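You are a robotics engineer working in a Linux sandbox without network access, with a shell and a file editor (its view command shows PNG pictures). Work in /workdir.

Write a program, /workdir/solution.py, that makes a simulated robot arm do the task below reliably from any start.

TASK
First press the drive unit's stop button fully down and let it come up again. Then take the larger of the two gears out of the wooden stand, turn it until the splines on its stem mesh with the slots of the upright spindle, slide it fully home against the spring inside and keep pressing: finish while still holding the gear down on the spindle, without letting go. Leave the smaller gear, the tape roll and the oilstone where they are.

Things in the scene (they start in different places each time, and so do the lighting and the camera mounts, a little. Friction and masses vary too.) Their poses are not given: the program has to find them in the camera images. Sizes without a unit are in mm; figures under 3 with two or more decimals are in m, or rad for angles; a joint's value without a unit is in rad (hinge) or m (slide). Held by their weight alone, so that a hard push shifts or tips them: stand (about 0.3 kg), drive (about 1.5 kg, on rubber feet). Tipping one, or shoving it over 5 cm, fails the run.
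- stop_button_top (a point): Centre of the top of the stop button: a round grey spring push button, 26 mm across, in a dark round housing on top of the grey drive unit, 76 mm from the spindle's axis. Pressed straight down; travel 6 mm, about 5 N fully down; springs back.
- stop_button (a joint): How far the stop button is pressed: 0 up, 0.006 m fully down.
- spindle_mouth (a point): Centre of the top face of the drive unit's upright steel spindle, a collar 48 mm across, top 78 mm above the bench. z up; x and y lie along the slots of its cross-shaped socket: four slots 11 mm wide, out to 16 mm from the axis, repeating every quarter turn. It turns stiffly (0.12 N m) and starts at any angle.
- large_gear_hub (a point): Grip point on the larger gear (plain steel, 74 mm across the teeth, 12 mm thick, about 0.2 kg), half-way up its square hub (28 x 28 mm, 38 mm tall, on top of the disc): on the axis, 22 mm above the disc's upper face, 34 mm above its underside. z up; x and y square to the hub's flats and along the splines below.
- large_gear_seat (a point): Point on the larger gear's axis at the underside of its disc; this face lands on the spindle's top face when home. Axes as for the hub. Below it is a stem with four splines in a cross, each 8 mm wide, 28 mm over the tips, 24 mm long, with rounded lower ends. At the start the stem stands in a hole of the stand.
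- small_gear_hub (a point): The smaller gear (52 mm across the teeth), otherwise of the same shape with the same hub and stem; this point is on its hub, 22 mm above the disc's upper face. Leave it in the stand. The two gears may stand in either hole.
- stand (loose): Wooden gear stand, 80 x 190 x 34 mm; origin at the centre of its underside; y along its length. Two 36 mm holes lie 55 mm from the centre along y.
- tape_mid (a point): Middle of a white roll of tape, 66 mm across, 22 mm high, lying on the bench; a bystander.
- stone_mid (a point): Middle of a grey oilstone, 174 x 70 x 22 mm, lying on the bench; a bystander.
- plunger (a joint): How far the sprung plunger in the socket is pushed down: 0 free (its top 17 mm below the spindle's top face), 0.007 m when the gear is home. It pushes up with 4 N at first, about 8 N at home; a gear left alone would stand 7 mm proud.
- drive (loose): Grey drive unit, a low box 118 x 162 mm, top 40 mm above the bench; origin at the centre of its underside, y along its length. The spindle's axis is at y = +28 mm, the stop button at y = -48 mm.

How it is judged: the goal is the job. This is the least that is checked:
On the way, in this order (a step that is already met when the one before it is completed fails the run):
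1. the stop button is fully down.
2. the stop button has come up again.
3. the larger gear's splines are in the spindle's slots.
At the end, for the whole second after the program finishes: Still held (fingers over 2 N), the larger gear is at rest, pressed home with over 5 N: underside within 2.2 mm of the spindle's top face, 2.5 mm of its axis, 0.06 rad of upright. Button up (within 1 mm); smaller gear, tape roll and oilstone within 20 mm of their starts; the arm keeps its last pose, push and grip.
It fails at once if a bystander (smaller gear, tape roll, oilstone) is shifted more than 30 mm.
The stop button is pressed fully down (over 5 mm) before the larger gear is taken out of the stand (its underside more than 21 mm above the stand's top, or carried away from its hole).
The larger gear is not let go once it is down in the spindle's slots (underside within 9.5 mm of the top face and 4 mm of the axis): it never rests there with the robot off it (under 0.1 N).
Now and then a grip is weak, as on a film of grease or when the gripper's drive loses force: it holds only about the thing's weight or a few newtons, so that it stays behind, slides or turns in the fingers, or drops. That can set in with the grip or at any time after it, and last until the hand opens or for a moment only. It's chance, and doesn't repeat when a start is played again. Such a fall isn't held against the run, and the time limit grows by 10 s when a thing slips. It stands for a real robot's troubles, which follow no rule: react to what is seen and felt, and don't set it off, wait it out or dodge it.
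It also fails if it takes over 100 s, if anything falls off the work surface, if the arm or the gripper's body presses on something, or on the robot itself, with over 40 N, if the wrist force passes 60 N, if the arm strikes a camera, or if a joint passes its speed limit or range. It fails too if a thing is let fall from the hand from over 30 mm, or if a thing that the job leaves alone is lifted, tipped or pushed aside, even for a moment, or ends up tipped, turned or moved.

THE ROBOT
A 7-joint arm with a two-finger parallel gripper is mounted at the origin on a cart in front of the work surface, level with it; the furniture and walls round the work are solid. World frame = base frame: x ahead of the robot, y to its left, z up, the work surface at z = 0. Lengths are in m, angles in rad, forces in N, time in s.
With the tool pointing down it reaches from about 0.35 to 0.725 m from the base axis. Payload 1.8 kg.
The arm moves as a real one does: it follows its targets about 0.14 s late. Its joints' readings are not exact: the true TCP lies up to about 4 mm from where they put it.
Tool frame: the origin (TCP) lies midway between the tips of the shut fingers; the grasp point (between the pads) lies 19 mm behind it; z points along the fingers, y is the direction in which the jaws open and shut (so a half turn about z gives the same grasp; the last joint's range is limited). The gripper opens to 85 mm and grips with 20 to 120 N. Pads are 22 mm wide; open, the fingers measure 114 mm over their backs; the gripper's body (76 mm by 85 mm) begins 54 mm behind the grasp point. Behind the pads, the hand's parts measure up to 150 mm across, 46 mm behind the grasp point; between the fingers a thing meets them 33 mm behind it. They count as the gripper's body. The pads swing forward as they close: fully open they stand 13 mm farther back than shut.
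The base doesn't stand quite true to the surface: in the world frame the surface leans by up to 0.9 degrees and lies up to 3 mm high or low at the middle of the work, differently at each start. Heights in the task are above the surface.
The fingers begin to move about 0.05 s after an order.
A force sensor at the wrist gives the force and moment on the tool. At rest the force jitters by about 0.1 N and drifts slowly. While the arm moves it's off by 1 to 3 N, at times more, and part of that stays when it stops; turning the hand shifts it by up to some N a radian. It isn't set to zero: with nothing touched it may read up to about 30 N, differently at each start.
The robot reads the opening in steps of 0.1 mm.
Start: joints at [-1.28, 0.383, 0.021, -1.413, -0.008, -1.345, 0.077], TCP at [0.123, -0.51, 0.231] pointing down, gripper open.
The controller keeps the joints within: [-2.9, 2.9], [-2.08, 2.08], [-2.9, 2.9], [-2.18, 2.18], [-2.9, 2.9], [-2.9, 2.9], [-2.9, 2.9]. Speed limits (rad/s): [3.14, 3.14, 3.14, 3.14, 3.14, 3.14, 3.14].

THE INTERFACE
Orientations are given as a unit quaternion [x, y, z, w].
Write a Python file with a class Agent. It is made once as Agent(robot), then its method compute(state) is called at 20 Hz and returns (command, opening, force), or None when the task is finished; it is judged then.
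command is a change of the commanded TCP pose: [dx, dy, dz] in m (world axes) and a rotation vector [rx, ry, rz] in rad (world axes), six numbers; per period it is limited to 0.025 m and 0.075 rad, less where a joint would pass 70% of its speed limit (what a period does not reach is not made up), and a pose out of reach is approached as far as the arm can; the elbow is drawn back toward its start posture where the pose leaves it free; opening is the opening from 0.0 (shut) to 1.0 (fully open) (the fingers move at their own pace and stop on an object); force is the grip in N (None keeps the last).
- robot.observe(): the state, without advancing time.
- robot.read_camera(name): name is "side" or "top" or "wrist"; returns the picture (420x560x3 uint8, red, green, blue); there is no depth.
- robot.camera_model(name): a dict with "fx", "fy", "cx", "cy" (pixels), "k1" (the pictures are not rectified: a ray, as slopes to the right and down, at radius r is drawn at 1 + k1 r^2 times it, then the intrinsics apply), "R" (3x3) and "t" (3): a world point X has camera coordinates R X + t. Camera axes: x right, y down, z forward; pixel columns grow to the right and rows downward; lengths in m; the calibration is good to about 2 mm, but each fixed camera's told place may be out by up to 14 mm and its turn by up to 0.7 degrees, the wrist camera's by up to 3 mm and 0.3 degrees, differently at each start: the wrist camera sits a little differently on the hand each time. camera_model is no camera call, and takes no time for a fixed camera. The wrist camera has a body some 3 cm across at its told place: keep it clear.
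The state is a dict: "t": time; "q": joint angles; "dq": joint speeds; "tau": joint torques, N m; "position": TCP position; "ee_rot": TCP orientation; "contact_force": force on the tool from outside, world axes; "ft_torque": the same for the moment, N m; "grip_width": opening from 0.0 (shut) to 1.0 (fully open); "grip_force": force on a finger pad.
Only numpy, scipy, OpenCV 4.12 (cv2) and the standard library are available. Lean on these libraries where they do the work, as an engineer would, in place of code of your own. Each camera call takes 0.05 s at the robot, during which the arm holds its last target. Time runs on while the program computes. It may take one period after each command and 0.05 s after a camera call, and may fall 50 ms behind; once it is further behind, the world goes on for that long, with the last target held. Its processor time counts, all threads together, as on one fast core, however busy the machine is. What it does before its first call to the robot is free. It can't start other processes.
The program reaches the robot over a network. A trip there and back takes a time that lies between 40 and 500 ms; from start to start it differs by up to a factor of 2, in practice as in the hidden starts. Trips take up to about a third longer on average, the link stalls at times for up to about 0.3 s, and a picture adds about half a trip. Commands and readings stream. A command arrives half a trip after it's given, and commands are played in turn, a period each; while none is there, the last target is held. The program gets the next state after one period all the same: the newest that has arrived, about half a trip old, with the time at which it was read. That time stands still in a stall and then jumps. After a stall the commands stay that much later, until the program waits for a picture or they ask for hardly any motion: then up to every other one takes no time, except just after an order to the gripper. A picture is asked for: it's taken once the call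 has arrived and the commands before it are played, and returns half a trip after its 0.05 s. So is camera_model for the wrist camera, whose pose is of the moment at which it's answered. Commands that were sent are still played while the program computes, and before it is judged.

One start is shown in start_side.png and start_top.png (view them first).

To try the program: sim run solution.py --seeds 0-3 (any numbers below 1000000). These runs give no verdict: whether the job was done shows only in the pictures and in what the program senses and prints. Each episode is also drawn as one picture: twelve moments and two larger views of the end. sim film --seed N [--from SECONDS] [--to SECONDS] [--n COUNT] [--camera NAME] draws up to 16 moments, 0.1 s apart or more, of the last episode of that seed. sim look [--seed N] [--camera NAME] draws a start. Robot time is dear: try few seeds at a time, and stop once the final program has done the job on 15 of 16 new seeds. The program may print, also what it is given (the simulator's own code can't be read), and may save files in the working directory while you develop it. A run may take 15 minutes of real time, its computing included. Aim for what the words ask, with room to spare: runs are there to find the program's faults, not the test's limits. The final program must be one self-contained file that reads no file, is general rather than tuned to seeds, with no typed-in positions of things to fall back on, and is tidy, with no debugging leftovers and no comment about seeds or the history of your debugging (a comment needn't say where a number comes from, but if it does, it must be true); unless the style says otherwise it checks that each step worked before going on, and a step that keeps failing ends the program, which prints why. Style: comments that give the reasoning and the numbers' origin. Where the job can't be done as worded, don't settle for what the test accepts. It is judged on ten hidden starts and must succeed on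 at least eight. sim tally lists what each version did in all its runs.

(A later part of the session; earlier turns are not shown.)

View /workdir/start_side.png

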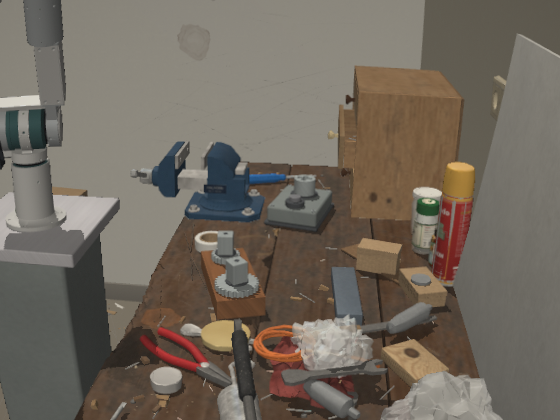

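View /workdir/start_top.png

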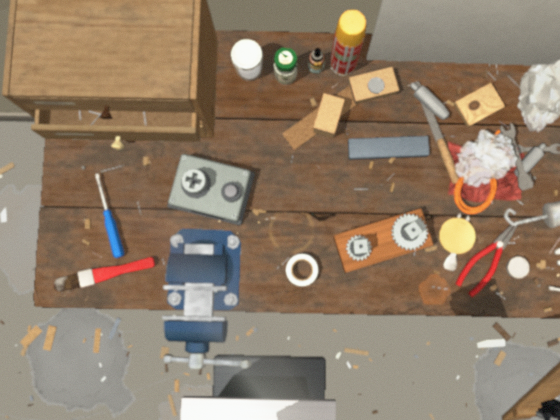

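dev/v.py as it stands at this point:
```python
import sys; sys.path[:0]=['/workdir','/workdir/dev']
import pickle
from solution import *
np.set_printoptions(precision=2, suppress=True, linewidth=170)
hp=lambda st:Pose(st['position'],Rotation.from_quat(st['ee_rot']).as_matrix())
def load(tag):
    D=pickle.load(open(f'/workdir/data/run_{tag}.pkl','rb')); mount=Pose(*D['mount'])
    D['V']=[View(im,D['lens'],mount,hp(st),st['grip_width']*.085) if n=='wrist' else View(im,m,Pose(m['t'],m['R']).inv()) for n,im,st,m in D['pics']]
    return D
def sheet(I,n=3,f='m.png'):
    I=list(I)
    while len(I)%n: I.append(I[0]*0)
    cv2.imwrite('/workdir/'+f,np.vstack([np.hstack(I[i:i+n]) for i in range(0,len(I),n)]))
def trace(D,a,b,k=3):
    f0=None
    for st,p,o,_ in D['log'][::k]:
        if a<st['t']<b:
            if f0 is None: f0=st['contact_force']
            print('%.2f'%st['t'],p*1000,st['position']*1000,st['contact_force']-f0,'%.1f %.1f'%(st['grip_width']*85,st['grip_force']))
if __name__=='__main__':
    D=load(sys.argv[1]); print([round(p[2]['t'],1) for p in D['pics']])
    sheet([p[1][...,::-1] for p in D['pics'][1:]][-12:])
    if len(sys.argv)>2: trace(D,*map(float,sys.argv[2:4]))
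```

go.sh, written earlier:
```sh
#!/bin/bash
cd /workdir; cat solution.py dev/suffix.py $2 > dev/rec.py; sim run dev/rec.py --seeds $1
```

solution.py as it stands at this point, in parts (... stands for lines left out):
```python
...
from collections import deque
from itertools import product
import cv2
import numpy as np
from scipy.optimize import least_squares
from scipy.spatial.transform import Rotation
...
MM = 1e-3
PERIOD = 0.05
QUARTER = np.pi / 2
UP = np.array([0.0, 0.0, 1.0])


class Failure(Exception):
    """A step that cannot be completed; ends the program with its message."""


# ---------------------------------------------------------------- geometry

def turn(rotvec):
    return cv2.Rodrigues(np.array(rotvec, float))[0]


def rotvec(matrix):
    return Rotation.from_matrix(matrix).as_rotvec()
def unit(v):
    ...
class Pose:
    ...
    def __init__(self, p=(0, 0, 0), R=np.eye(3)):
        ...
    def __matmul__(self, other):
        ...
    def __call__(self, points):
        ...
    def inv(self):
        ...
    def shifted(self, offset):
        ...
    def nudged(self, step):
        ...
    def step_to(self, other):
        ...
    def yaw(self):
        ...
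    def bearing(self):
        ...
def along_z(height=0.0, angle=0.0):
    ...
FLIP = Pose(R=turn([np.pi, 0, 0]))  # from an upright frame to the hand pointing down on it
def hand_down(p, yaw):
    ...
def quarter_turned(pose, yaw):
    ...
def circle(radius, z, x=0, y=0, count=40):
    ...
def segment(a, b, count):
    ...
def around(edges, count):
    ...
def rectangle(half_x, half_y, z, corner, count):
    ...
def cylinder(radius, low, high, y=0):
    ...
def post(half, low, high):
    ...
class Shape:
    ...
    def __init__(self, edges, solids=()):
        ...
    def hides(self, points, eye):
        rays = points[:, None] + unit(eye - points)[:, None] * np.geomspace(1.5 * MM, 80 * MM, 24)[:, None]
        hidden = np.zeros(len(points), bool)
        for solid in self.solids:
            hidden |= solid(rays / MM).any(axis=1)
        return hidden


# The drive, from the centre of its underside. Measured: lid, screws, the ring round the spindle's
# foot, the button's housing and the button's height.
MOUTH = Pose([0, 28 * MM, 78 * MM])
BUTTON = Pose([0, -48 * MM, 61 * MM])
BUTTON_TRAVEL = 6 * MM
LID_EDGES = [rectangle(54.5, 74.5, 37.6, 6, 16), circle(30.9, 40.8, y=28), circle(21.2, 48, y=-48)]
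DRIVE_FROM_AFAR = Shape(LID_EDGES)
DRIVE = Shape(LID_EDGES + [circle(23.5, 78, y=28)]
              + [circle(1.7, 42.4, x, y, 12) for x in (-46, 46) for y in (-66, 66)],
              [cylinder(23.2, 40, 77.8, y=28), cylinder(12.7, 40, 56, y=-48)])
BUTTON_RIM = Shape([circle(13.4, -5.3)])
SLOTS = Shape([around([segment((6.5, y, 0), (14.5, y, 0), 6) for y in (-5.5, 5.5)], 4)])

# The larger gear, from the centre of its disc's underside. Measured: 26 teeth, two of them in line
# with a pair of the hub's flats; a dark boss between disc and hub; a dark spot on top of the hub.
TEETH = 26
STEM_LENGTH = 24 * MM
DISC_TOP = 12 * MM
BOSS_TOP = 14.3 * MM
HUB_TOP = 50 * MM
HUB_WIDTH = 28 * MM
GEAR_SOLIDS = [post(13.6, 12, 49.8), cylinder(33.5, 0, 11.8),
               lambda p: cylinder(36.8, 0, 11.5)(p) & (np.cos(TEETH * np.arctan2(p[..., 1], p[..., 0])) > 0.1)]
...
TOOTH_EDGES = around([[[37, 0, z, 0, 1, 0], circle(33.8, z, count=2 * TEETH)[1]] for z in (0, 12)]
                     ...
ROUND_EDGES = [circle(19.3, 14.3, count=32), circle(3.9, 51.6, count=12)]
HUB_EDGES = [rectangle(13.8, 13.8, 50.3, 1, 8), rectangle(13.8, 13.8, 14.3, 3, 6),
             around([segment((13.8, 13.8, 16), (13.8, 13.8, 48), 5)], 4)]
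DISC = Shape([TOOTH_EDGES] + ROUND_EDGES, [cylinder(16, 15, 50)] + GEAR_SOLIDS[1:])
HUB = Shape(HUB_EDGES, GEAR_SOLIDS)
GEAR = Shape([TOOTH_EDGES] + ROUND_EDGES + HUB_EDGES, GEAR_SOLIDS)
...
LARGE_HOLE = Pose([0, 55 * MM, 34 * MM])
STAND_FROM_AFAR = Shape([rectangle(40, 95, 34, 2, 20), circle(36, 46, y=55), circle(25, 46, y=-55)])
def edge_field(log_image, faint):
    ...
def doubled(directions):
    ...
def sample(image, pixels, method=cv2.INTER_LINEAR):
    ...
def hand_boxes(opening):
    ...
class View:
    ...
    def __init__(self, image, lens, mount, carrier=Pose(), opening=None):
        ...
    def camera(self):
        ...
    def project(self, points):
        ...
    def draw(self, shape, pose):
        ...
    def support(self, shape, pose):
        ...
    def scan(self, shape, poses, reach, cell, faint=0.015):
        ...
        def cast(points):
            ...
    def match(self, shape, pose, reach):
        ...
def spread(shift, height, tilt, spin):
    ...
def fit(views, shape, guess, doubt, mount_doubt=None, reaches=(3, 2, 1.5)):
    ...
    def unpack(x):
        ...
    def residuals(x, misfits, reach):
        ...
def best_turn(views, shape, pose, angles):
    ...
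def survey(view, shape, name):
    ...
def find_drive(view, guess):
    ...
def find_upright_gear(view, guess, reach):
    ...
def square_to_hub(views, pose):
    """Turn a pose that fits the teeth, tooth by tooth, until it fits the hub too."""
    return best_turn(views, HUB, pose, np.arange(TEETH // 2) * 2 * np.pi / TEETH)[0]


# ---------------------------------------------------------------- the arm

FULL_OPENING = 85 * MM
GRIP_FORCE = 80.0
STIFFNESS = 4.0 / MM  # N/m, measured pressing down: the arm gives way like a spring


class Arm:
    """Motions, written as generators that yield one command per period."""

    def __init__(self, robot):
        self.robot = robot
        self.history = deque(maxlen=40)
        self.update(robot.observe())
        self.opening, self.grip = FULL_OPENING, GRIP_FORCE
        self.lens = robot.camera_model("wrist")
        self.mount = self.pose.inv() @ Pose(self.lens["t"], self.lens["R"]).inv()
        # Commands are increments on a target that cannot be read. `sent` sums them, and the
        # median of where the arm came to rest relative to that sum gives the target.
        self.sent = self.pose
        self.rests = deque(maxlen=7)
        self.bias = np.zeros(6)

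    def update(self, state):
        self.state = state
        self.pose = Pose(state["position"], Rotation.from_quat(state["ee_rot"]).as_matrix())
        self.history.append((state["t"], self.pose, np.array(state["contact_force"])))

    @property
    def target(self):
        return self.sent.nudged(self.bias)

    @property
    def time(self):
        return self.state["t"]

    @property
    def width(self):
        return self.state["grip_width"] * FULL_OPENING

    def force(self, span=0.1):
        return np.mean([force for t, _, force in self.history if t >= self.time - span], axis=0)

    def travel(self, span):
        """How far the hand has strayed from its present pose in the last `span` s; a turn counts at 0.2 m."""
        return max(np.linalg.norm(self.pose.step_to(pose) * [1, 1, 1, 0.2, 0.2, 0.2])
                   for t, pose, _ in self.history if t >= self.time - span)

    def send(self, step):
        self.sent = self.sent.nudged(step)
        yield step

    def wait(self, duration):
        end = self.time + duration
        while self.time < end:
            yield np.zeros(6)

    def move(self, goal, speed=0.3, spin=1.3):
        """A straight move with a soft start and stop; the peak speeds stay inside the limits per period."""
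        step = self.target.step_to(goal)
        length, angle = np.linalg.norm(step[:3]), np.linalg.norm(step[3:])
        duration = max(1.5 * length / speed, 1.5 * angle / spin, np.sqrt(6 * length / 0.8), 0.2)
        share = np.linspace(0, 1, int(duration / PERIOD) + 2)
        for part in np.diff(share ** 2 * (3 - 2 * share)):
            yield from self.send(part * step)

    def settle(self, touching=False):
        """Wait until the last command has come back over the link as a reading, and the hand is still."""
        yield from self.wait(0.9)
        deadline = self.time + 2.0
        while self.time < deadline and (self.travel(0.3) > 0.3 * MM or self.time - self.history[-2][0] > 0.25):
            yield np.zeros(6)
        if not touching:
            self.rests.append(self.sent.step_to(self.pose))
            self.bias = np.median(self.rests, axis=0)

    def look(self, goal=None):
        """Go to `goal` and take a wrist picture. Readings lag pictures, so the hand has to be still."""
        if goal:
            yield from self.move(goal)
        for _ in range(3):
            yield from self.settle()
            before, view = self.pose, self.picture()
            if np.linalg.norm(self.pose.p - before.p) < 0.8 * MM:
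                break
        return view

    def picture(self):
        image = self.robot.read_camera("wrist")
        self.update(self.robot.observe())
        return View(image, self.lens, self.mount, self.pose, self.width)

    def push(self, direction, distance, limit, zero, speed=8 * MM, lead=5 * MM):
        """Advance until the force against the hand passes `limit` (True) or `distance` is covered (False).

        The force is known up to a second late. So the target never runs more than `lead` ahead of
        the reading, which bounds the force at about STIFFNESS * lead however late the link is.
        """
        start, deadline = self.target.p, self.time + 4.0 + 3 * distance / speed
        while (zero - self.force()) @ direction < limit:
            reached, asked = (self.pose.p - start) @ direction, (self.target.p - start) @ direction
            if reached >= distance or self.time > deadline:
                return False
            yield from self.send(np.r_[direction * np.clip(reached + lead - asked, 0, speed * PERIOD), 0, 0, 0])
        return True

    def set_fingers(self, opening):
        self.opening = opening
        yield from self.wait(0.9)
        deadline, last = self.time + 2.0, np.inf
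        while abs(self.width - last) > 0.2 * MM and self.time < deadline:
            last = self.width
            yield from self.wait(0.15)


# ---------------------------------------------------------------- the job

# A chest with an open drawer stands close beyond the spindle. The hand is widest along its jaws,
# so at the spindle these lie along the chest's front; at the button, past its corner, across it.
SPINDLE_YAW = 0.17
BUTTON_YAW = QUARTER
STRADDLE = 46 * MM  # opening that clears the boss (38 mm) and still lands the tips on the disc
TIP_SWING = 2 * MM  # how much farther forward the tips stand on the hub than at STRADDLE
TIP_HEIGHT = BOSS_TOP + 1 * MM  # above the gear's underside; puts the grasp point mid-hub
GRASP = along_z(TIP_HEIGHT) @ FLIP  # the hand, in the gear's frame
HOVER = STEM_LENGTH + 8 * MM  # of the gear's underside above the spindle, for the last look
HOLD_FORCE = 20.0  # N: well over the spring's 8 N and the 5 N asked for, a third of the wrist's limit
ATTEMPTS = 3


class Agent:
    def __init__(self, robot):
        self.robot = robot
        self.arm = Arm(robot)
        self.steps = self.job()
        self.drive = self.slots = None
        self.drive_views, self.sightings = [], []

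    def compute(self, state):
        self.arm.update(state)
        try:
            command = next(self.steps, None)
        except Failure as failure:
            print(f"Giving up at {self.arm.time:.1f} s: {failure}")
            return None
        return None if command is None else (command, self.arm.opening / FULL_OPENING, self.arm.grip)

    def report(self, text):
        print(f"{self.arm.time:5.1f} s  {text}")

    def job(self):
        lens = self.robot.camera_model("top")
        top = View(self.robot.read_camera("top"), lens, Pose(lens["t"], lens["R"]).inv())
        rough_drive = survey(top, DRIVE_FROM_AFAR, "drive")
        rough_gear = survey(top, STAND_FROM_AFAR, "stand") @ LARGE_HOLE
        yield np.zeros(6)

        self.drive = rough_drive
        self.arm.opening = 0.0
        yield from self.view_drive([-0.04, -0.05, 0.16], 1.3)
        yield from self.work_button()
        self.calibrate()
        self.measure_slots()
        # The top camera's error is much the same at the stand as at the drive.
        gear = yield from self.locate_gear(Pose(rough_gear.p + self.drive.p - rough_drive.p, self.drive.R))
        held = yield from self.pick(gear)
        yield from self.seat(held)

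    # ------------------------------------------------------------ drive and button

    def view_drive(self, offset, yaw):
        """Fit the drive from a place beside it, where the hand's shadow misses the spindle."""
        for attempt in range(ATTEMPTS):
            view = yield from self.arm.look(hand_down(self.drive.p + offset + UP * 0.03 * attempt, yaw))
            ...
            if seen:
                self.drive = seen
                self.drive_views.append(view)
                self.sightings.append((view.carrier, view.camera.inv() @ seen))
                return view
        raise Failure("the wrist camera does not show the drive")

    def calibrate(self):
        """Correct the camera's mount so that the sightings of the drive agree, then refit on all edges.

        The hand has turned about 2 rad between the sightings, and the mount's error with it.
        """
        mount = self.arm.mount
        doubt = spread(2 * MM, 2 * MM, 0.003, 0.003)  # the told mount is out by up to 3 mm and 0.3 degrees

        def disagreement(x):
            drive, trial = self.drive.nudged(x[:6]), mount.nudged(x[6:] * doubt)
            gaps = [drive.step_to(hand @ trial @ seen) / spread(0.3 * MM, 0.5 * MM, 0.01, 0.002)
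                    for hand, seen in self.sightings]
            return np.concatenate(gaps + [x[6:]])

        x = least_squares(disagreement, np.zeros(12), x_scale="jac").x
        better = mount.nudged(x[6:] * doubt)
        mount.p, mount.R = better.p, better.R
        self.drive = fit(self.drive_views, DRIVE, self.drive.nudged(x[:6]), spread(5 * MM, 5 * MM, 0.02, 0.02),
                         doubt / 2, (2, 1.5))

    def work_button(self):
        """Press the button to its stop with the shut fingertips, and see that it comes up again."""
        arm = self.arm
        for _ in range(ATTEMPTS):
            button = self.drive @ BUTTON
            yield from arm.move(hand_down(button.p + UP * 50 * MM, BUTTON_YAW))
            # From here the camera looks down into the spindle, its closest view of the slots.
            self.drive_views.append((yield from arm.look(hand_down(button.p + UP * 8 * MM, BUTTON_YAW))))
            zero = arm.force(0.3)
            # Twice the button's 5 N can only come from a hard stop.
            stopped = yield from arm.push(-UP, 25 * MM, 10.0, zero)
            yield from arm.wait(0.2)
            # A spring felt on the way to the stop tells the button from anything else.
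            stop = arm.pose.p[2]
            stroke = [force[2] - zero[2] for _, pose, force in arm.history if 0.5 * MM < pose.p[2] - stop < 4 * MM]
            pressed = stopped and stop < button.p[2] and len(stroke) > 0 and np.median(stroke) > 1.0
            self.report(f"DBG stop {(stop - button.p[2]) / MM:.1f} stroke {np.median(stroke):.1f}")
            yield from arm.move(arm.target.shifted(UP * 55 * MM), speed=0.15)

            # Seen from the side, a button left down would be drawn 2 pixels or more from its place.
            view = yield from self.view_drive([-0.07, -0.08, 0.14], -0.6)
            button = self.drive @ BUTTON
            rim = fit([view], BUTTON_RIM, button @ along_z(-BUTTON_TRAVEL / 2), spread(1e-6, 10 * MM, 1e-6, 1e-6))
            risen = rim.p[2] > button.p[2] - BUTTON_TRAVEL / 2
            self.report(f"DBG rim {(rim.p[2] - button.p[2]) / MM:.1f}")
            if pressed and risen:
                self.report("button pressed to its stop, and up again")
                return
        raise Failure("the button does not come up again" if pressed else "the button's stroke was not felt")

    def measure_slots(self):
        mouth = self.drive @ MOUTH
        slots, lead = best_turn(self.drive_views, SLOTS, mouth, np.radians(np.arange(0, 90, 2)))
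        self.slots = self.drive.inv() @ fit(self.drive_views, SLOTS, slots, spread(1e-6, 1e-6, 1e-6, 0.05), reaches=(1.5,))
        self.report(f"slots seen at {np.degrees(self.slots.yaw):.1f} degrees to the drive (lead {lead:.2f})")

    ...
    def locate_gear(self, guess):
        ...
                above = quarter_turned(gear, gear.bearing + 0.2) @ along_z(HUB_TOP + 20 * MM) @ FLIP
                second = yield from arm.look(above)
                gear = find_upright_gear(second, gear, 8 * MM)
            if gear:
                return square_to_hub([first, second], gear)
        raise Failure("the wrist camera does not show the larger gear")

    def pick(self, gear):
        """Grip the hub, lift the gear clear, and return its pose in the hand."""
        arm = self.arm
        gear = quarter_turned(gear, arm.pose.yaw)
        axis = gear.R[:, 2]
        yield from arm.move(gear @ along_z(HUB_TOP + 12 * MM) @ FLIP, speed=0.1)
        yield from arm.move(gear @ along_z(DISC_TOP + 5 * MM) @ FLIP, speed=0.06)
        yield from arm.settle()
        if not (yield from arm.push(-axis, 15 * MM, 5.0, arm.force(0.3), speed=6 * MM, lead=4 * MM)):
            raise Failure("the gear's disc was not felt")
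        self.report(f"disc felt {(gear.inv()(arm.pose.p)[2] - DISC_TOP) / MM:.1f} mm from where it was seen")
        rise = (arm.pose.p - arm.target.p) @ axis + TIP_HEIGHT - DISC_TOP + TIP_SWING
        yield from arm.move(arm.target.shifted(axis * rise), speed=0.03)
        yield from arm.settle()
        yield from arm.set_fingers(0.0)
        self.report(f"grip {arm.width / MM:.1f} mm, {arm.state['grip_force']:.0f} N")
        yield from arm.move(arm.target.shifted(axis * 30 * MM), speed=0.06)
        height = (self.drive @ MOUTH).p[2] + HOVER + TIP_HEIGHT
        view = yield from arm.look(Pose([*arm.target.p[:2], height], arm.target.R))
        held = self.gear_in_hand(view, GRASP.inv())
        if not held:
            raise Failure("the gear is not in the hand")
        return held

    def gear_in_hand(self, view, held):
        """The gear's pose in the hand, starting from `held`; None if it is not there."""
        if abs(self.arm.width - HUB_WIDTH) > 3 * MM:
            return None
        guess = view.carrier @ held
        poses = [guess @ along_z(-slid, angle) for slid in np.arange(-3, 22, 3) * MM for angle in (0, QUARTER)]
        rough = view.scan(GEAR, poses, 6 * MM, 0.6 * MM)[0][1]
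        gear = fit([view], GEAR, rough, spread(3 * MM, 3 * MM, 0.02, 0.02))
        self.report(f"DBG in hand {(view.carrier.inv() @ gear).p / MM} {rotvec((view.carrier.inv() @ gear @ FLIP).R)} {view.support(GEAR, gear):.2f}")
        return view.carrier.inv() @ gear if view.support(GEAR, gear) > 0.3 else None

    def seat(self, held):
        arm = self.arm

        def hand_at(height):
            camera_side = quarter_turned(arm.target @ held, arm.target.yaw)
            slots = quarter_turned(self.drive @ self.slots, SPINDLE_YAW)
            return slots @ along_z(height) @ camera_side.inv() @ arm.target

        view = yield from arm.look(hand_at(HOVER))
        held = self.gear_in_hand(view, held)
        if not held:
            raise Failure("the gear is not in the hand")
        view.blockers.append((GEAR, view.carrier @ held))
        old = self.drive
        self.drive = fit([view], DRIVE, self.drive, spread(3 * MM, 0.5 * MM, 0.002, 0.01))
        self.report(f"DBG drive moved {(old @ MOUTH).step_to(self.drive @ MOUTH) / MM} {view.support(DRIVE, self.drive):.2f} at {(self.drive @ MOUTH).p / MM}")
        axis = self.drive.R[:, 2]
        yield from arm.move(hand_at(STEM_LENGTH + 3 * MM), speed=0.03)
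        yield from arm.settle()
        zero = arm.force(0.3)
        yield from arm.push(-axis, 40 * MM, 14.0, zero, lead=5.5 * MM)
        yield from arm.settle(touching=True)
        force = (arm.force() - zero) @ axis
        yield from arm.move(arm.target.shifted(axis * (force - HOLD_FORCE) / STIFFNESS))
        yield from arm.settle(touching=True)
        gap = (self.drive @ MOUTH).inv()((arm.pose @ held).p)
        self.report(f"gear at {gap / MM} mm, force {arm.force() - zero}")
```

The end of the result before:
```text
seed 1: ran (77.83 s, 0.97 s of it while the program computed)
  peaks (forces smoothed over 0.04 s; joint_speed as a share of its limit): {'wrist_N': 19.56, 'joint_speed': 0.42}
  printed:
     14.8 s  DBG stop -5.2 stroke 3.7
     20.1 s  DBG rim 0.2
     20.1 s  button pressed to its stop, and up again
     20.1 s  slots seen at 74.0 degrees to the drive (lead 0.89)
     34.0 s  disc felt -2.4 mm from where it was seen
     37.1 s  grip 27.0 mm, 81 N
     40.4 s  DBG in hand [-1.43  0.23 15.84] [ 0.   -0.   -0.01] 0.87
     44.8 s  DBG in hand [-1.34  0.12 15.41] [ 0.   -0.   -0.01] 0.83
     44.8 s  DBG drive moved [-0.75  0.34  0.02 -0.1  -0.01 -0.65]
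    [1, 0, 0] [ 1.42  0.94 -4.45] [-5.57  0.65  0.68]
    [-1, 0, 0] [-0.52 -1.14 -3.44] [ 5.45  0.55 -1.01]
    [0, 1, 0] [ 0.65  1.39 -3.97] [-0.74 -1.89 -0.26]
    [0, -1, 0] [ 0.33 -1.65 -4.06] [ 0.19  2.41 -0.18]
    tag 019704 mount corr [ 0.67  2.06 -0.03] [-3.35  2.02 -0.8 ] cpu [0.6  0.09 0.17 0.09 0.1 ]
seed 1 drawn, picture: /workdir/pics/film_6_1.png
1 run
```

```bash
cd /workdir; python3 dev/v.py 019704 45 66 | awk 'NR%2==1'; sim film --seed 1 --from 68 --to 73 --n 12 --camera side
```

View /workdir/m.png

```text
[0.9, 7.5, 11.6, 20.1, 24.8, 28.6, 40.4, 44.8, 71.0, 74.4, 76.3]
45.18 [579.88 139.25 124.77] [579.94 139.22 127.58] [0.01 0.01 0.03] 27.0 81.0
45.46 [579.87 139.25 122.54] [579.97 139.2  127.54] [-0.12  0.11  0.32] 27.0 81.0
45.82 [579.85 139.25 120.34] [580.34 139.4  125.33] [ 0.   -0.09  0.11] 27.0 81.0
46.06 [579.84 139.25 119.01] [580.7  139.46 124.  ] [-0.17  0.2   0.14] 27.0 81.0
46.42 [579.83 139.25 116.7 ] [580.97 139.49 121.6 ] [-0.32  0.41  0.03] 27.0 81.0
46.72 [579.81 139.25 114.51] [580.1  139.29 119.45] [-0.04  0.03  0.03] 27.0 81.0
47.02 [579.8  139.25 112.63] [579.91 139.25 117.28] [-0.16  0.25  0.23] 27.0 81.0
47.31 [579.78 139.25 110.23] [579.87 139.24 115.13] [-0.05  0.11  0.12] 27.0 81.0
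47.59 [579.77 139.25 108.35] [579.87 139.21 113.35] [-0.06 -0.1   0.26] 27.0 81.0
47.92 [579.76 139.24 105.97] [579.83 139.22 110.78] [-0.05  0.2   0.18] 27.0 81.0
48.16 [579.74 139.24 104.05] [579.81 139.23 109.05] [0.06 0.07 0.16] 27.0 81.0
48.48 [579.45 139.34 104.18] [579.79 139.24 106.9 ] [-0.07  0.14  0.27] 27.0 81.0
48.80 [578.91 139.52 107.14] [579.79 139.22 104.72] [0.09 0.16 0.13] 27.0 81.0
49.08 [578.91 139.52 107.14] [579.73 139.19 102.94] [-0.01 -0.07  0.29] 27.0 81.0
49.38 [578.91 139.52 107.14] [577.72 139.95 104.5 ] [-0.12  0.32  0.13] 27.0 81.0
49.66 [578.91 139.52 107.14] [578.6  139.34 106.59] [-0.18  0.03  0.15] 27.0 81.0
49.98 [578.91 139.52 107.14] [578.62 139.26 106.91] [-0.09 -0.03  0.2 ] 27.0 81.0
50.33 [581.51 139.35 107.13] [578.44 139.3  106.95] [-0.11 -0.02  0.21] 27.0 81.0
50.62 [581.51 139.35 107.13] [578.3  139.28 106.99] [-0.05 -0.13  0.28] 27.0 81.0
50.89 [581.51 139.35 107.13] [579.81 140.27 108.55] [-1.28  0.19  0.55] 27.0 81.0
51.17 [581.51 139.35 107.13] [580.02 140.51 107.09] [-3.05  0.26  0.77] 27.0 81.0
51.52 [581.51 139.35 107.13] [580.12 140.42 106.71] [-4.33  0.66  0.84] 27.0 81.1
51.82 [581.51 139.35 107.13] [580.18 140.42 106.71] [-5.46  0.88  0.91] 27.0 81.2
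52.12 [581.51 139.35 107.13] [580.18 140.42 106.7 ] [-5.55  1.01  0.99] 27.0 81.2
52.40 [580.6  139.41 107.13] [580.18 140.41 106.69] [-5.49  1.02  0.94] 27.0 81.2
52.71 [578.91 139.52 107.14] [580.18 140.41 106.69] [-5.72  1.04  0.96] 27.0 81.2
52.98 [578.91 139.52 107.14] [580.2  140.41 106.68] [-5.97  0.91  0.94] 27.0 81.2
53.26 [578.91 139.52 107.14] [581.47 139.99 106.45] [-3.92  0.99  0.7 ] 27.0 81.1
53.62 [578.91 139.52 107.14] [581.04 138.44 107.43] [-1.01  0.7  -0.09] 27.0 81.2
53.92 [578.65 139.53 107.14] [580.42 138.36 107.66] [-0.17  0.39  0.22] 27.0 81.2
54.12 [576.32 139.69 107.16] [579.71 138.39 107.46] [-0.08 -0.16  0.06] 27.0 81.2
54.45 [576.32 139.69 107.16] [579.14 139.32 107.33] [-0.07  0.03  0.1 ] 27.0 81.2
54.77 [576.32 139.69 107.16] [578.15 139.25 107.56] [ 1.87  0.22 -0.09] 27.0 81.1
55.12 [576.32 139.69 107.16] [578.01 138.53 107.53] [ 3.01  0.87 -0.07] 27.0 81.1
55.41 [576.32 139.69 107.16] [577.89 138.56 107.67] [ 4.7   0.9  -0.55] 27.0 81.1
55.71 [576.32 139.69 107.16] [577.87 138.58 107.72] [ 5.11  0.84 -0.79] 27.0 81.1
56.02 [576.32 139.69 107.16] [577.87 138.58 107.72] [ 5.02  0.81 -0.97] 27.0 81.1
56.32 [578.91 139.52 107.14] [577.86 138.58 107.73] [ 5.21  0.99 -0.86] 27.0 81.1
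56.58 [578.91 139.52 107.14] [577.86 138.58 107.74] [ 5.29  0.96 -0.91] 27.0 81.1
56.92 [578.91 139.52 107.14] [577.06 138.49 108.16] [ 4.25  0.57 -0.43] 27.0 81.1
57.23 [578.91 139.52 107.14] [577.36 138.98 107.49] [1.77 0.13 0.01] 27.0 81.1
57.51 [578.91 139.52 107.14] [577.51 139.48 106.78] [0.84 0.06 0.26] 27.0 81.1
57.81 [579.07 141.84 107.14] [577.66 140.44 106.69] [0.29 0.15 0.16] 27.0 81.1
58.12 [579.08 142.11 107.14] [578.26 140.63 107.01] [-0.07  0.08  0.37] 27.0 81.1
58.37 [579.08 142.11 107.14] [578.21 140.74 107.16] [0.02 0.18 0.34] 27.0 81.1
58.68 [579.08 142.11 107.14] [579.05 140.95 107.13] [-0.01 -0.21  0.17] 27.0 81.1
58.99 [579.08 142.11 107.14] [579.26 140.93 107.12] [-0.17 -0.29  0.08] 27.0 81.1
59.31 [579.08 142.11 107.14] [579.33 140.97 107.15] [-0.15 -0.52 -0.08] 27.0 81.1
59.58 [579.08 142.11 107.14] [579.33 141.02 107.18] [-0.08 -1.02 -0.12] 27.0 81.1
59.91 [579.08 142.11 107.14] [579.32 141.05 107.18] [-0.06 -1.71 -0.01] 27.0 81.1
60.22 [578.91 139.52 107.14] [579.31 141.07 107.18] [-0.16 -2.15  0.05] 27.0 81.1
60.52 [578.91 139.52 107.14] [579.31 141.06 107.25] [-0.33 -2.25 -0.29] 27.0 81.0
60.81 [578.91 139.52 107.14] [579.5  140.96 107.2 ] [-0.82 -2.27  0.28] 27.0 81.1
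61.11 [578.91 139.52 107.14] [579.68 140.89 107.1 ] [-0.95 -1.94  0.3 ] 27.0 81.1
61.39 [578.91 139.52 107.14] [579.4  140.9  106.55] [-0.32 -1.76  0.37] 27.0 81.1
61.73 [578.74 136.92 107.15] [579.05 140.92 106.41] [-0.05 -1.72 -0.06] 27.0 81.1
62.02 [578.74 136.92 107.15] [579.04 140.91 106.87] [-0.19 -1.63 -0.12] 27.0 81.1
62.22 [578.74 136.92 107.15] [578.74 140.81 107.05] [ 0.14 -0.8   0.05] 27.0 81.1
62.58 [578.74 136.92 107.15] [578.39 139.82 107.01] [0.06 0.08 0.18] 27.0 81.1
62.90 [578.74 136.92 107.15] [578.43 139.37 107.07] [ 0.09  0.27 -0.05] 27.0 81.1
63.22 [578.74 136.92 107.15] [578.76 137.91 107.12] [0.15 0.55 0.08] 27.0 81.1
63.52 [578.74 136.92 107.15] [578.79 137.88 107.1 ] [0.14 0.49 0.15] 27.0 81.1
63.77 [578.76 137.19 107.14] [578.8  137.88 107.09] [0.04 0.53 0.14] 27.0 81.1
64.11 [578.91 139.52 107.14] [578.82 137.86 107.09] [0.15 0.7  0.1 ] 27.0 81.1
64.38 [578.91 139.52 107.14] [578.82 137.85 107.09] [0.06 0.63 0.19] 27.0 81.1
64.71 [578.93 139.52 109.85] [578.54 137.96 107.21] [0.39 0.88 0.19] 27.0 81.1
65.00 [579.02 139.52 122.63] [578.25 138.15 107.29] [0.34 0.61 0.13] 27.0 81.1
65.30 [578.5  135.95 127.14] [578.72 138.12 109.01] [0.07 0.5  0.23] 27.0 81.1
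65.60 [571.67  90.83 127.12] [578.81 138.84 118.23] [ 0.28  0.15 -0.11] 27.0 81.1
65.88 [560.45  16.71 127.1 ] [578.45 139.88 126.58] [-0.1   0.13  0.12] 27.0 81.1
picture: /workdir/pics/part_0_1.png
```

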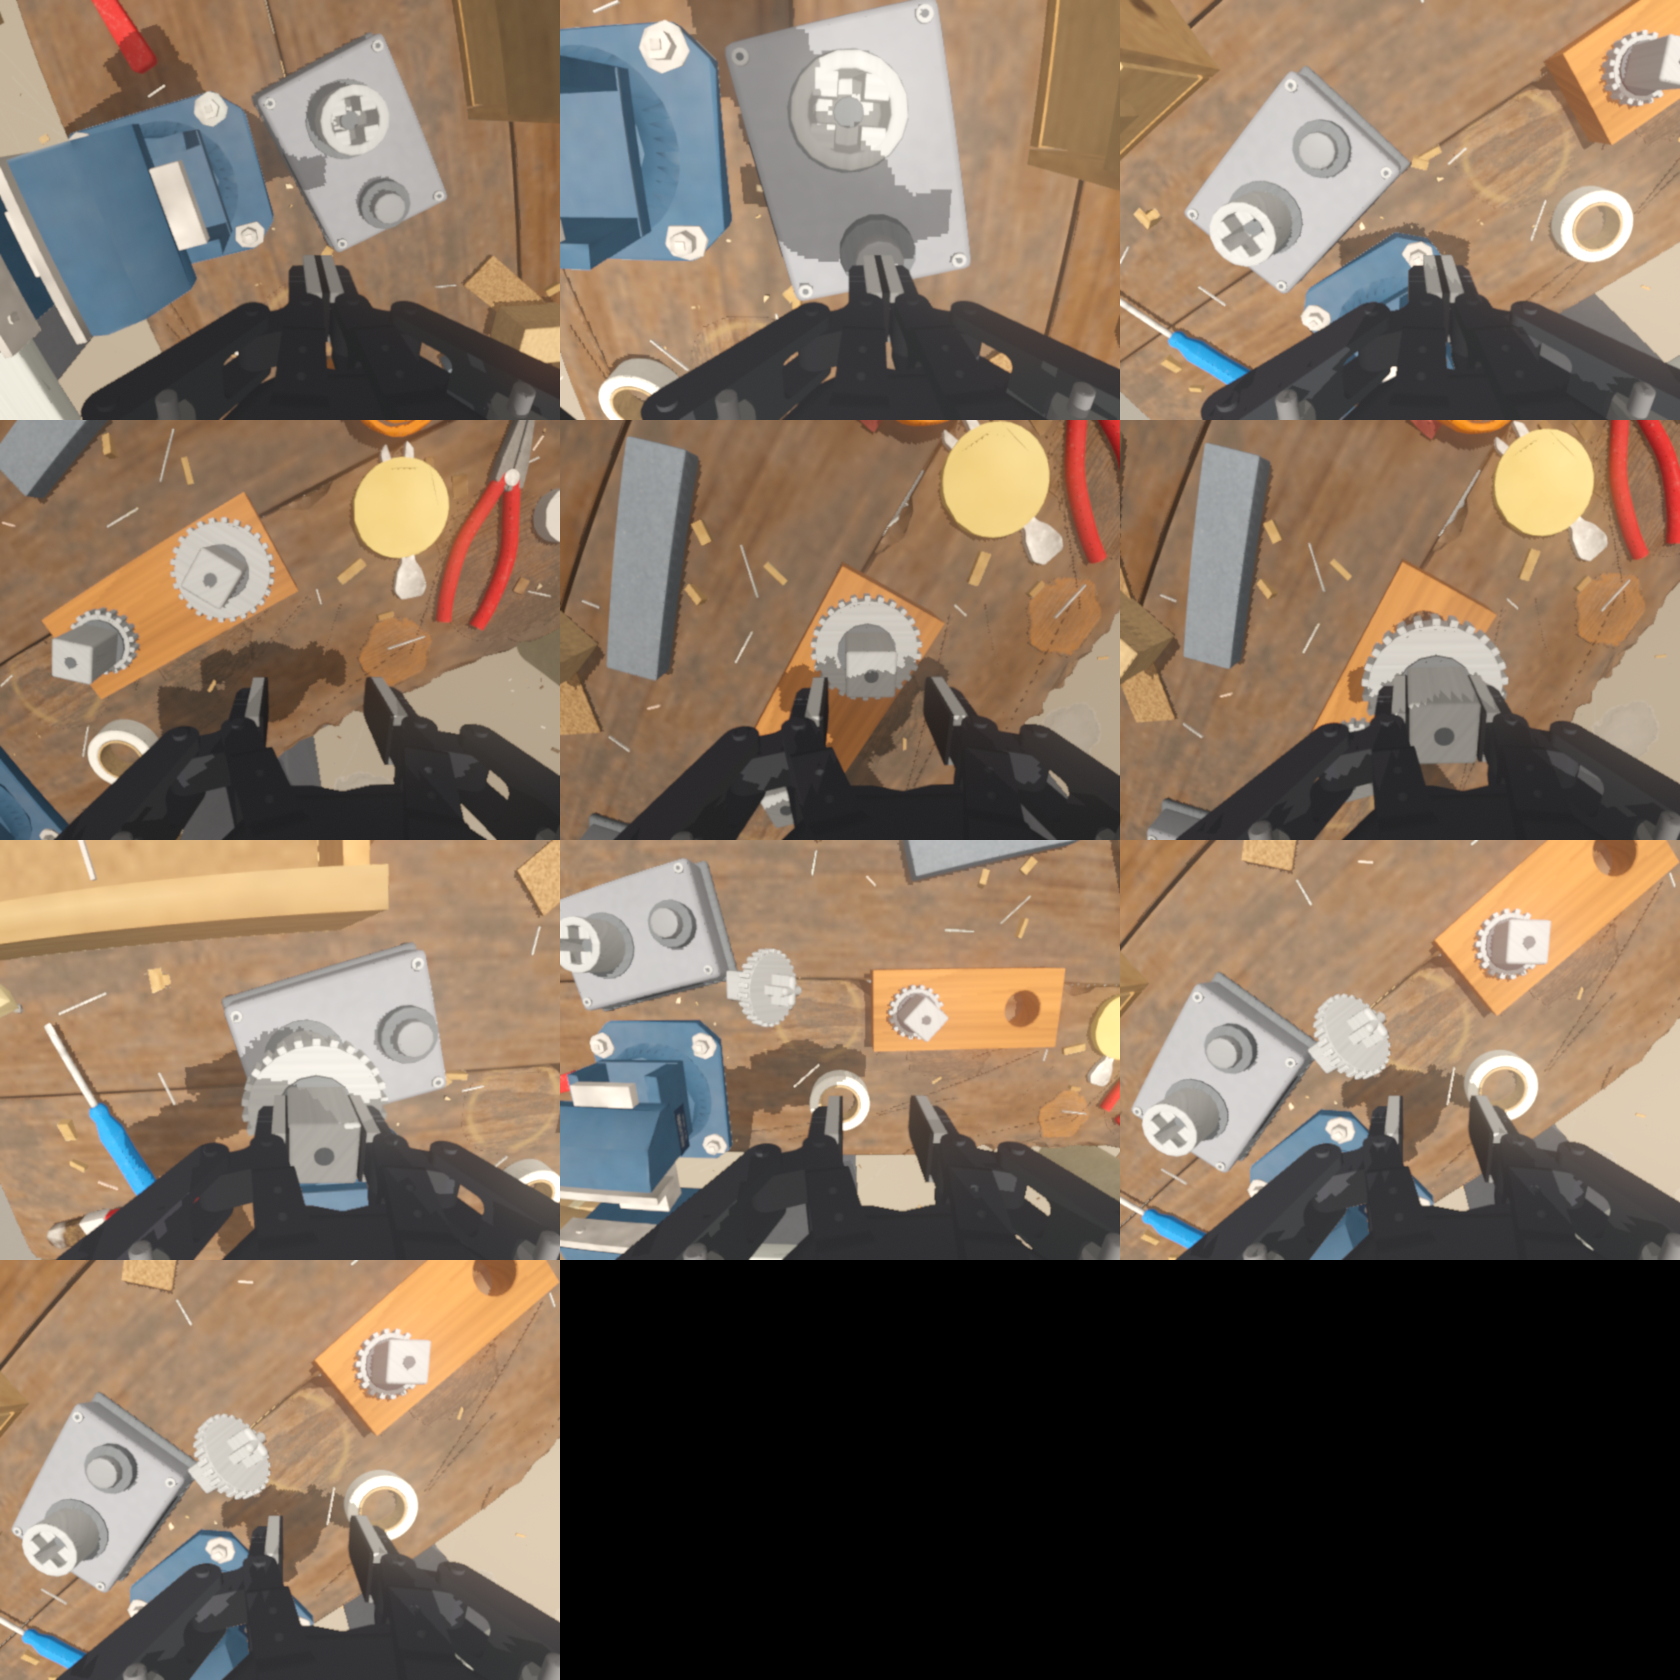

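```bash
cd /workdir; python3 - <<'E'
s=open('solution.py').read()
def rep(a,b,new):
    global s
    i=s.index(a); j=s.index(b,i) if b else len(s); s=s[:i]+new+s[j:]
s=s.replace("-48 * MM, 61 * MM","-48 * MM, 61.5 * MM").replace("circle(13.4, -5.3)","circle(13.4, -5.8)")
s=s.replace('''# ---------------------------------------------------------------- geometry
''','''class Dropped(Exception):
    """The gear has left the fingers."""


# ---------------------------------------------------------------- geometry
''')
rep("    def push(self","    def set_fingers",'''    def push(self, direction, distance, limit, zero, speed=9 * MM, lead=5.5 * MM):
        """Advance until the force against the hand passes `limit` (True) or `distance` is covered (False).

        The force is known up to a second late. So the target never runs more than `lead` ahead of
        the reading, which bounds the force at about STIFFNESS * lead however late the link is.
        Sideways the hand slowly gives way to any force beyond the sensor's 2 N of drift.
        """
        start, deadline = self.pose.p, self.time + 4.0 + 3 * distance / speed
        while True:
            force = self.force() - zero
            reached, asked = (self.pose.p - start) @ direction, (self.target.p - start) @ direction
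            if -force @ direction >= limit:
                return True
            if reached >= distance or self.time > deadline:
                return False
            side = force - direction * (force @ direction)
            give = side * (1 - 2.0 / max(np.linalg.norm(side), 2.0)) * GIVE * PERIOD
            yield from self.send(np.r_[direction * np.clip(reached + lead - asked, 0, speed * PERIOD) + give, 0, 0, 0])

''')
s=s.replace("the arm gives way like a spring\n","the arm gives way like a spring\nGIVE = 0.08 * MM  # m/s per N: relieves a side force in about 2 s, slow enough for the link's delay\n")
rep("STRADDLE = 46","class Agent",'''STRADDLE = 50 * MM  # opening for going down over the hub: 11 mm to spare on each side
TIP_HEIGHT = BOSS_TOP + 1.2 * MM  # above the gear's underside; puts the grasp point mid-hub
GRASP = along_z(TIP_HEIGHT) @ FLIP  # the hand, in the gear's frame
CARRY = 92 * MM + STEM_LENGTH + 12 * MM  # gear's underside over the bench; the other gear's hub is 84 mm high
HOVER = STEM_LENGTH + 10 * MM  # gear's underside over the spindle, for the last look
HOLD_FORCE = 24.0  # N: three times the spring's force at home, well under the wrist's 60 N
ATTEMPTS = 3


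''')
rep("        self.drive = self.slots = None","    def report",'''        self.drive = self.slots = None  # the slots' pose is kept in the drive's frame
        self.held = None  # the gear's pose in the hand, while it is gripped
        self.drive_views, self.sightings = [], []

    def compute(self, state):
        self.arm.update(state)
        try:
            if self.held and self.arm.width < HUB_WIDTH - 8 * MM:
                command = self.steps.throw(Dropped())
            else:
                command = next(self.steps, None)
        except Failure as failure:
            self.report(f"giving up: {failure}")
            return None
        return None if command is None else (command, self.arm.opening / FULL_OPENING, self.arm.grip)

''')
rep("        yield from self.work_button()","    # ------------------------------------------------------------ drive and",'''        height_error = yield from self.work_button()
        self.calibrate(height_error)
        self.measure_slots(self.drive_views)
        # The top camera's error is much the same at the stand as at the drive.
        gear = yield from self.locate_gear(Pose(rough_gear.p + self.drive.p - rough_drive.p, self.drive.R))
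        for _ in range(ATTEMPTS + 1):
            try:
                if (yield from self.pick(gear)):
                    yield from self.seat()
                    return
                gear = yield from self.locate_gear(gear)
            except Dropped:
                place, self.held = self.arm.pose @ self.held, None
                self.report(f"the gear has slipped out of the fingers DBG at {place.p / MM}")
                self.arm.opening = STRADDLE
                yield from self.arm.move(Pose([*self.arm.target.p[:2], 0.15], self.arm.target.R))
                gear = yield from self.locate_gear(gear)
        raise Failure("the gear keeps slipping")

''')
s=s.replace("    def calibrate(self):","    def calibrate(self, height_error):").replace('''and the mount's error with it.
''','''and the mount's error with it.
        That cannot show an error along the hand, which is the `height_error` felt at the button.
''').replace('''                         doubt / 2, (2, 1.5))
''','''                         doubt / 2, (2, 1.5))
        mount.p = mount.p - UP * height_error
        self.drive = self.drive.shifted(UP * height_error)
''')
s=s.replace('''and see that it comes up again."""''','''and see that it comes up again.

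        Returns how much higher the stop was felt than seen.
        """''')
s=s.replace('''            self.report(f"DBG stop {(stop - button.p[2]) / MM:.1f} stroke {np.median(stroke):.1f}")
''','')
s=s.replace('''            self.report(f"DBG rim {(rim.p[2] - button.p[2]) / MM:.1f}")
''','''            self.report(f"DBG rim {(rim.p[2] - button.p[2]) / MM:.1f} height {(stop + BUTTON_TRAVEL - button.p[2]) / MM:.1f} stroke {np.median(stroke):.1f}")
''')
s=s.replace('''and up again")
                return
''','''and up again")
                return stop + BUTTON_TRAVEL - button.p[2]
''').replace("stop < button.p[2] and","abs(stop + BUTTON_TRAVEL - button.p[2]) < 5 * MM and").replace("zero = arm.force(0.3)\n            # Twice","zero = arm.force()\n            # Twice")
s=s.replace("def measure_slots(self):","def measure_slots(self, views):").replace("best_turn(self.drive_views, SLOTS","best_turn(views, SLOTS").replace("fit(self.drive_views, SLOTS","fit(views, SLOTS")
rep("    def pick(self, gear)",None,'''    def pick(self, gear):
        """Grip the hub and lift the gear clear. If it slides in the grip, put it back and return False."""
        arm = self.arm
        gear = quarter_turned(gear, arm.pose.yaw)
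        axis = gear.R[:, 2]
        yield from arm.move(gear @ along_z(HUB_TOP + 12 * MM) @ FLIP, speed=0.1)
        yield from arm.move(gear @ GRASP, speed=0.06)
        yield from arm.settle()
        yield from arm.set_fingers(0.0)
        self.report(f"DBG grip {arm.width / MM:.1f} mm, {arm.state['grip_force']:.0f} N")
        self.held = GRASP.inv()
        yield from arm.move(arm.target.shifted(axis * (CARRY - self.drive.inv()(gear.p)[2])), speed=0.12)
        self.find_in_hand(arm.picture())
        slid = self.held.p[2] - TIP_HEIGHT
        if slid < 3 * MM and arm.state["grip_force"] > GRIP_FORCE / 2:
            return True
        self.report(f"weak grip ({arm.state['grip_force']:.0f} N, slid {slid / MM:.0f} mm): putting the gear back")
        yield from arm.move(gear @ along_z(3 * MM) @ self.held.inv(), speed=0.1)
        yield from arm.settle()
        self.held = None
        yield from arm.set_fingers(STRADDLE)
        yield from arm.move(gear @ along_z(HUB_TOP + 20 * MM) @ FLIP)
        return False

    def find_in_hand(self, view):
        """Update the gear's pose in the hand. It can slide along the pads, or swing about the jaws' axis."""
        poses = [view.carrier @ self.held @ along_z(angle=angle) for angle in (0, QUARTER)]
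        for _ in range(2):
            gear = fit([view], GEAR, view.scan(GEAR, poses, 6 * MM, 0.6 * MM)[0][1], spread(3 * MM, 3 * MM, 0.03, 0.02))
            self.report(f"DBG in hand {(view.carrier.inv() @ gear).p / MM} {rotvec((view.carrier.inv() @ gear @ FLIP).R)} {view.support(GEAR, gear):.2f} grip {self.arm.state['grip_force']:.1f}")
            if view.support(GEAR, gear) > 0.6:
                break
            poses = [view.carrier @ Pose(UP * (slid - 19 * MM), turn([0, swing, 0])) @ along_z(19 * MM) @ GRASP.inv() @ along_z(angle=angle)
                     for slid in np.arange(-3, 30, 3) * MM for swing in np.arange(-0.3, 0.31, 0.1) for angle in (0, QUARTER)]
        if view.support(GEAR, gear) < 0.4:
            raise Dropped
        self.held = view.carrier.inv() @ gear
        view.blockers.append((GEAR, gear))

    def hand_over_spindle(self, height):
        """The hand's pose that has the held gear's splines over the slots and its underside `height` up."""
        slots = quarter_turned(self.drive @ self.slots, SPINDLE_YAW)
        return slots @ along_z(height) @ quarter_turned(FLIP @ self.held, 0.0).inv() @ FLIP

    def gear_on_spindle(self):
        """The held gear's pose in the frame of the spindle's mouth."""
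        return (self.drive @ MOUTH).inv() @ self.arm.pose @ self.held

    def seat(self):
        """Line the splines up with the slots, slide the gear home, and hold it there."""
        arm = self.arm
        for _ in range(ATTEMPTS):
            yield from arm.move(self.hand_over_spindle(CARRY - MOUTH.p[2]))
            view = yield from arm.look(self.hand_over_spindle(HOVER))
            self.find_in_hand(view)
            old = self.drive
            self.drive = fit([view], DRIVE, self.drive, spread(3 * MM, 0.5 * MM, 0.002, 0.01))
            self.report(f"DBG drive moved {(old @ MOUTH).step_to(self.drive @ MOUTH) / MM} {view.support(DRIVE, self.drive):.2f} at {(self.drive @ MOUTH).p / MM} yaw {arm.pose.yaw:.2f}")
            zero, down = arm.force(), -self.drive.R[:, 2]
            height = np.clip(self.gear_on_spindle().p[2], STEM_LENGTH + 5 * MM, HOVER)
            yield from arm.move(self.hand_over_spindle(height), speed=0.05)
            # The first 17 mm of the socket are free, so a force there means the splines have not meshed.
            if not (yield from arm.push(down, height - 12 * MM, 8.0, zero)):
                self.report(f"splines are in the slots DBG {arm.force() - zero}")
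                yield from self.press_home(down, zero)
                return
            self.report("the splines do not mesh: looking at the slots again")
            yield from arm.move(self.hand_over_spindle(CARRY - MOUTH.p[2]), speed=0.1)
            self.measure_slots([(yield from self.view_drive([-0.07, -0.02, 0.16], arm.target.yaw))])
        raise Failure("the splines do not mesh")

    def press_home(self, down, zero):
        """Press until the picture shows the gear home and, after it, push and grip still read right."""
        arm = self.arm
        for _ in range(2 * ATTEMPTS):
            yield from arm.push(down, 45 * MM, 14.0, zero)
            yield from arm.settle(touching=True)
            force = (zero - arm.force()) @ down
            if abs(force - HOLD_FORCE) > 3.0:
                yield from arm.move(arm.target.shifted(down * (HOLD_FORCE - force) / STIFFNESS))
                yield from arm.wait(0.6)
            self.find_in_hand(arm.picture())
            yield from arm.wait(0.2)
            gear, force = self.gear_on_spindle(), (zero - arm.force()) @ down
            self.report(f"DBG gear at {gear.p / MM} tilt {gear.R[:2, 2]} force {arm.force() - zero}")
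            if abs(gear.p[2]) < 1.8 * MM and force > 0.7 * HOLD_FORCE and arm.state["grip_force"] > 10:
                self.report(f"the gear is home, held down with {force:.0f} N")
                return
        raise Failure("the gear does not stay home")
''')
open('solution.py','w').write(s)
E
cat > dev/x2.py <<'E'

class Agent(Agent):
    def press_home(self, down, zero):
        yield from super().press_home(down, zero)
        arm=self.arm
        for o in (0.031,0.036,0.0):
            yield from arm.set_fingers(o); yield from arm.wait(.5)
            print(o, arm.width, self.gear_on_spindle().p*1000, arm.force()-zero, arm.state['grip_force'])
        h=self.held; self.find_in_hand(arm.picture()); print(self.gear_on_spindle().p*1000)
E
dev/go.sh 2 dev/x2.py;  dev/go.sh 20,23,3
```

```text
seed 2: ran (48.44 s, 0.83 s of it while the program computed)
  peaks (forces smoothed over 0.04 s; joint_speed as a share of its limit): {'wrist_N': 23.8, 'joint_speed': 0.36}
  printed:
     17.1 s  DBG rim 0.0 height 0.5 stroke 4.0
     17.1 s  button pressed to its stop, and up again
     17.1 s  slots seen at 8.5 degrees to the drive (lead 0.92)
     28.1 s  DBG grip 26.8 mm, 82 N
     29.9 s  DBG in hand [-0.39  0.27 15.98] [-0.   -0.01 -0.  ] 0.91 grip 81.5
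     34.7 s  DBG in hand [-0.39  0.3  16.11] [-0.01 -0.   -0.  ] 0.86 grip 81.4
     34.7 s  DBG drive moved [-1.19  0.56  0.1  -0.1  -0.14 -1.01] 0.78 at [577.73  60.02  81.28] yaw -0.07
     38.1 s  splines are in the slots DBG [ 0.03 -0.21  0.25]
     41.3 s  DBG in hand [-0.69  0.24 16.19] [-0.   -0.01  0.  ] 0.87 grip 84.3
     41.5 s  DBG gear at [ 0.72 -0.01 -0.73] tilt [-0. -0.] force [-5.09  0.71 23.94]
     41.5 s  the gear is home, held down with 24 N
    0.031 0.030990163934426225 [ 1.35 -0.12 -4.77] [0.04 0.3  9.19] 3.459549643448554
    0.036 0.03597072599531616 [ 1.3  -0.94 -5.15] [0.23 0.   7.98] 2.950826854503248
    0.0 0.027116393442622948 [ 1.62 -0.25 -4.55] [ 0.03  0.98 14.96] 83.25974152539857
     46.9 s  DBG in hand [-1.68  0.32 12.75] [-0.   -0.02 -0.  ] 0.85 grip 83.3
    [ 0.61 -0.48 -1.13]
    tag 004886 mount corr [ 1.66 -0.34 -0.59] [0.61 1.25 0.2 ] cpu [0.59 0.08 0.16]
seed 2 drawn, picture: /workdir/pics/film_7_2.png
1 run
seed 20: ran (46.63 s, 0.87 s of it while the program computed)
  peaks (forces smoothed over 0.04 s; joint_speed as a share of its limit): {'wrist_N': 22.01, 'joint_speed': 0.36}
  printed:
     18.4 s  DBG rim 1.6 height -1.3 stroke 3.2
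     18.4 s  button pressed to its stop, and up again
     18.4 s  slots seen at 82.0 degrees to the drive (lead 0.65)
     30.5 s  DBG grip 26.8 mm, 82 N
     32.3 s  DBG in hand [-0.29  0.6  16.64] [-0.  0. -0.] 0.89 grip 82.0
     38.1 s  DBG in hand [-0.44  0.54 16.39] [-0.  0. -0.] 0.80 grip 81.9
     38.1 s  DBG drive moved [-0.83  0.74  0.12  0.01 -0.18 -0.9 ] 0.86 at [572.37  82.    80.09] yaw -0.14
     41.5 s  splines are in the slots DBG [0.03 0.12 0.08]
     44.8 s  DBG in hand [-0.75  0.53 16.21] [-0.   -0.01  0.  ] 0.83 grip 85.0
     45.0 s  DBG gear at [ 0.81  0.07 -0.91] tilt [-0.    0.01] force [-4.53 -0.22 23.7 ]
     45.0 s  the gear is home, held down with 24 N
    tag 142198 mount corr [-0.45  0.01  1.22] [-1.39  1.66 -0.66] cpu [0.62 0.08 0.16 0.07 0.07]
seed 23: ran (45.66 s, 0.88 s of it while the program computed)
  peaks (forces smoothed over 0.04 s; joint_speed as a share of its limit): {'wrist_N': 20.72, 'joint_speed': 0.36}
  printed:
     18.1 s  DBG rim 1.5 height -2.3 stroke 4.2
     18.1 s  button pressed to its stop, and up again
     18.1 s  slots seen at 13.2 degrees to the drive (lead 0.92)
     29.7 s  DBG grip 26.8 mm, 82 N
     31.4 s  DBG in hand [-0.49  0.22 16.22] [ 0.   -0.01 -1.57] 0.96 grip 82.1
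     37.0 s  DBG in hand [-0.25 -0.08 16.29] [ 0.01 -0.   -1.57] 0.84 grip 82.1
     37.0 s  DBG drive moved [-1.17  0.51  0.09 -0.05 -0.08 -0.72] 0.87 at [594.69 102.8   82.17] yaw 0.02
     40.6 s  splines are in the slots DBG [0.01 0.07 0.22]
     43.8 s  DBG in hand [-0.33 -0.15 15.78] [ 0.01 -0.   -1.57] 0.88 grip 85.2
     44.0 s  DBG gear at [ 0.96  0.17 -0.11] tilt [-0.01  0.01] force [-4.46 -0.22 22.72]
     44.0 s  the gear is home, held down with 23 N
    tag 174307 mount corr [ 0.15 -0.37  2.19] [-0.12  1.93 -0.38] cpu [0.64 0.07 0.18 0.06]
seed 3: ran (41.65 s, 0.76 s of it while the program computed)
  peaks (forces smoothed over 0.04 s; joint_speed as a share of its limit): {'wrist_N': 23.47, 'joint_speed': 0.36}
  printed:
     17.8 s  DBG rim -0.2 height -1.3 stroke 3.8
     17.8 s  button pressed to its stop, and up again
     17.8 s  slots seen at 56.0 degrees to the drive (lead 0.64)
     28.0 s  DBG grip 27.0 mm, 82 N
     29.9 s  DBG in hand [-0.49  0.59 16.41] [-0. -0. -0.] 0.78 grip 81.6
     33.2 s  DBG in hand [-0.34  0.45 15.93] [-0.   -0.01 -0.  ] 0.74 grip 81.6
     33.2 s  DBG drive moved [-0.7   0.78  0.07  0.04 -0.12  0.61] 0.78 at [563.26  54.29  78.13] yaw -0.56
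     36.5 s  splines are in the slots DBG [-0.12 -0.19  0.15]
     39.7 s  DBG in hand [-0.83  0.57 16.45] [-0.   -0.01 -0.  ] 0.81 grip 84.9
     40.0 s  DBG gear at [ 0.77 -0.07 -0.96] tilt [ 0. -0.] force [-5.87  0.43 24.67]
     40.0 s  the gear is home, held down with 25 N
    tag 060082 mount corr [-0.4   1.61  1.31] [-3.99  1.86 -0.47] cpu [0.65 0.07 0.16]
seed 3 drawn, picture: /workdir/pics/film_10_3.png
seed 20 drawn, picture: /workdir/pics/film_10_20.png
seed 23 drawn, picture: /workdir/pics/film_10_23.png
3 run
```

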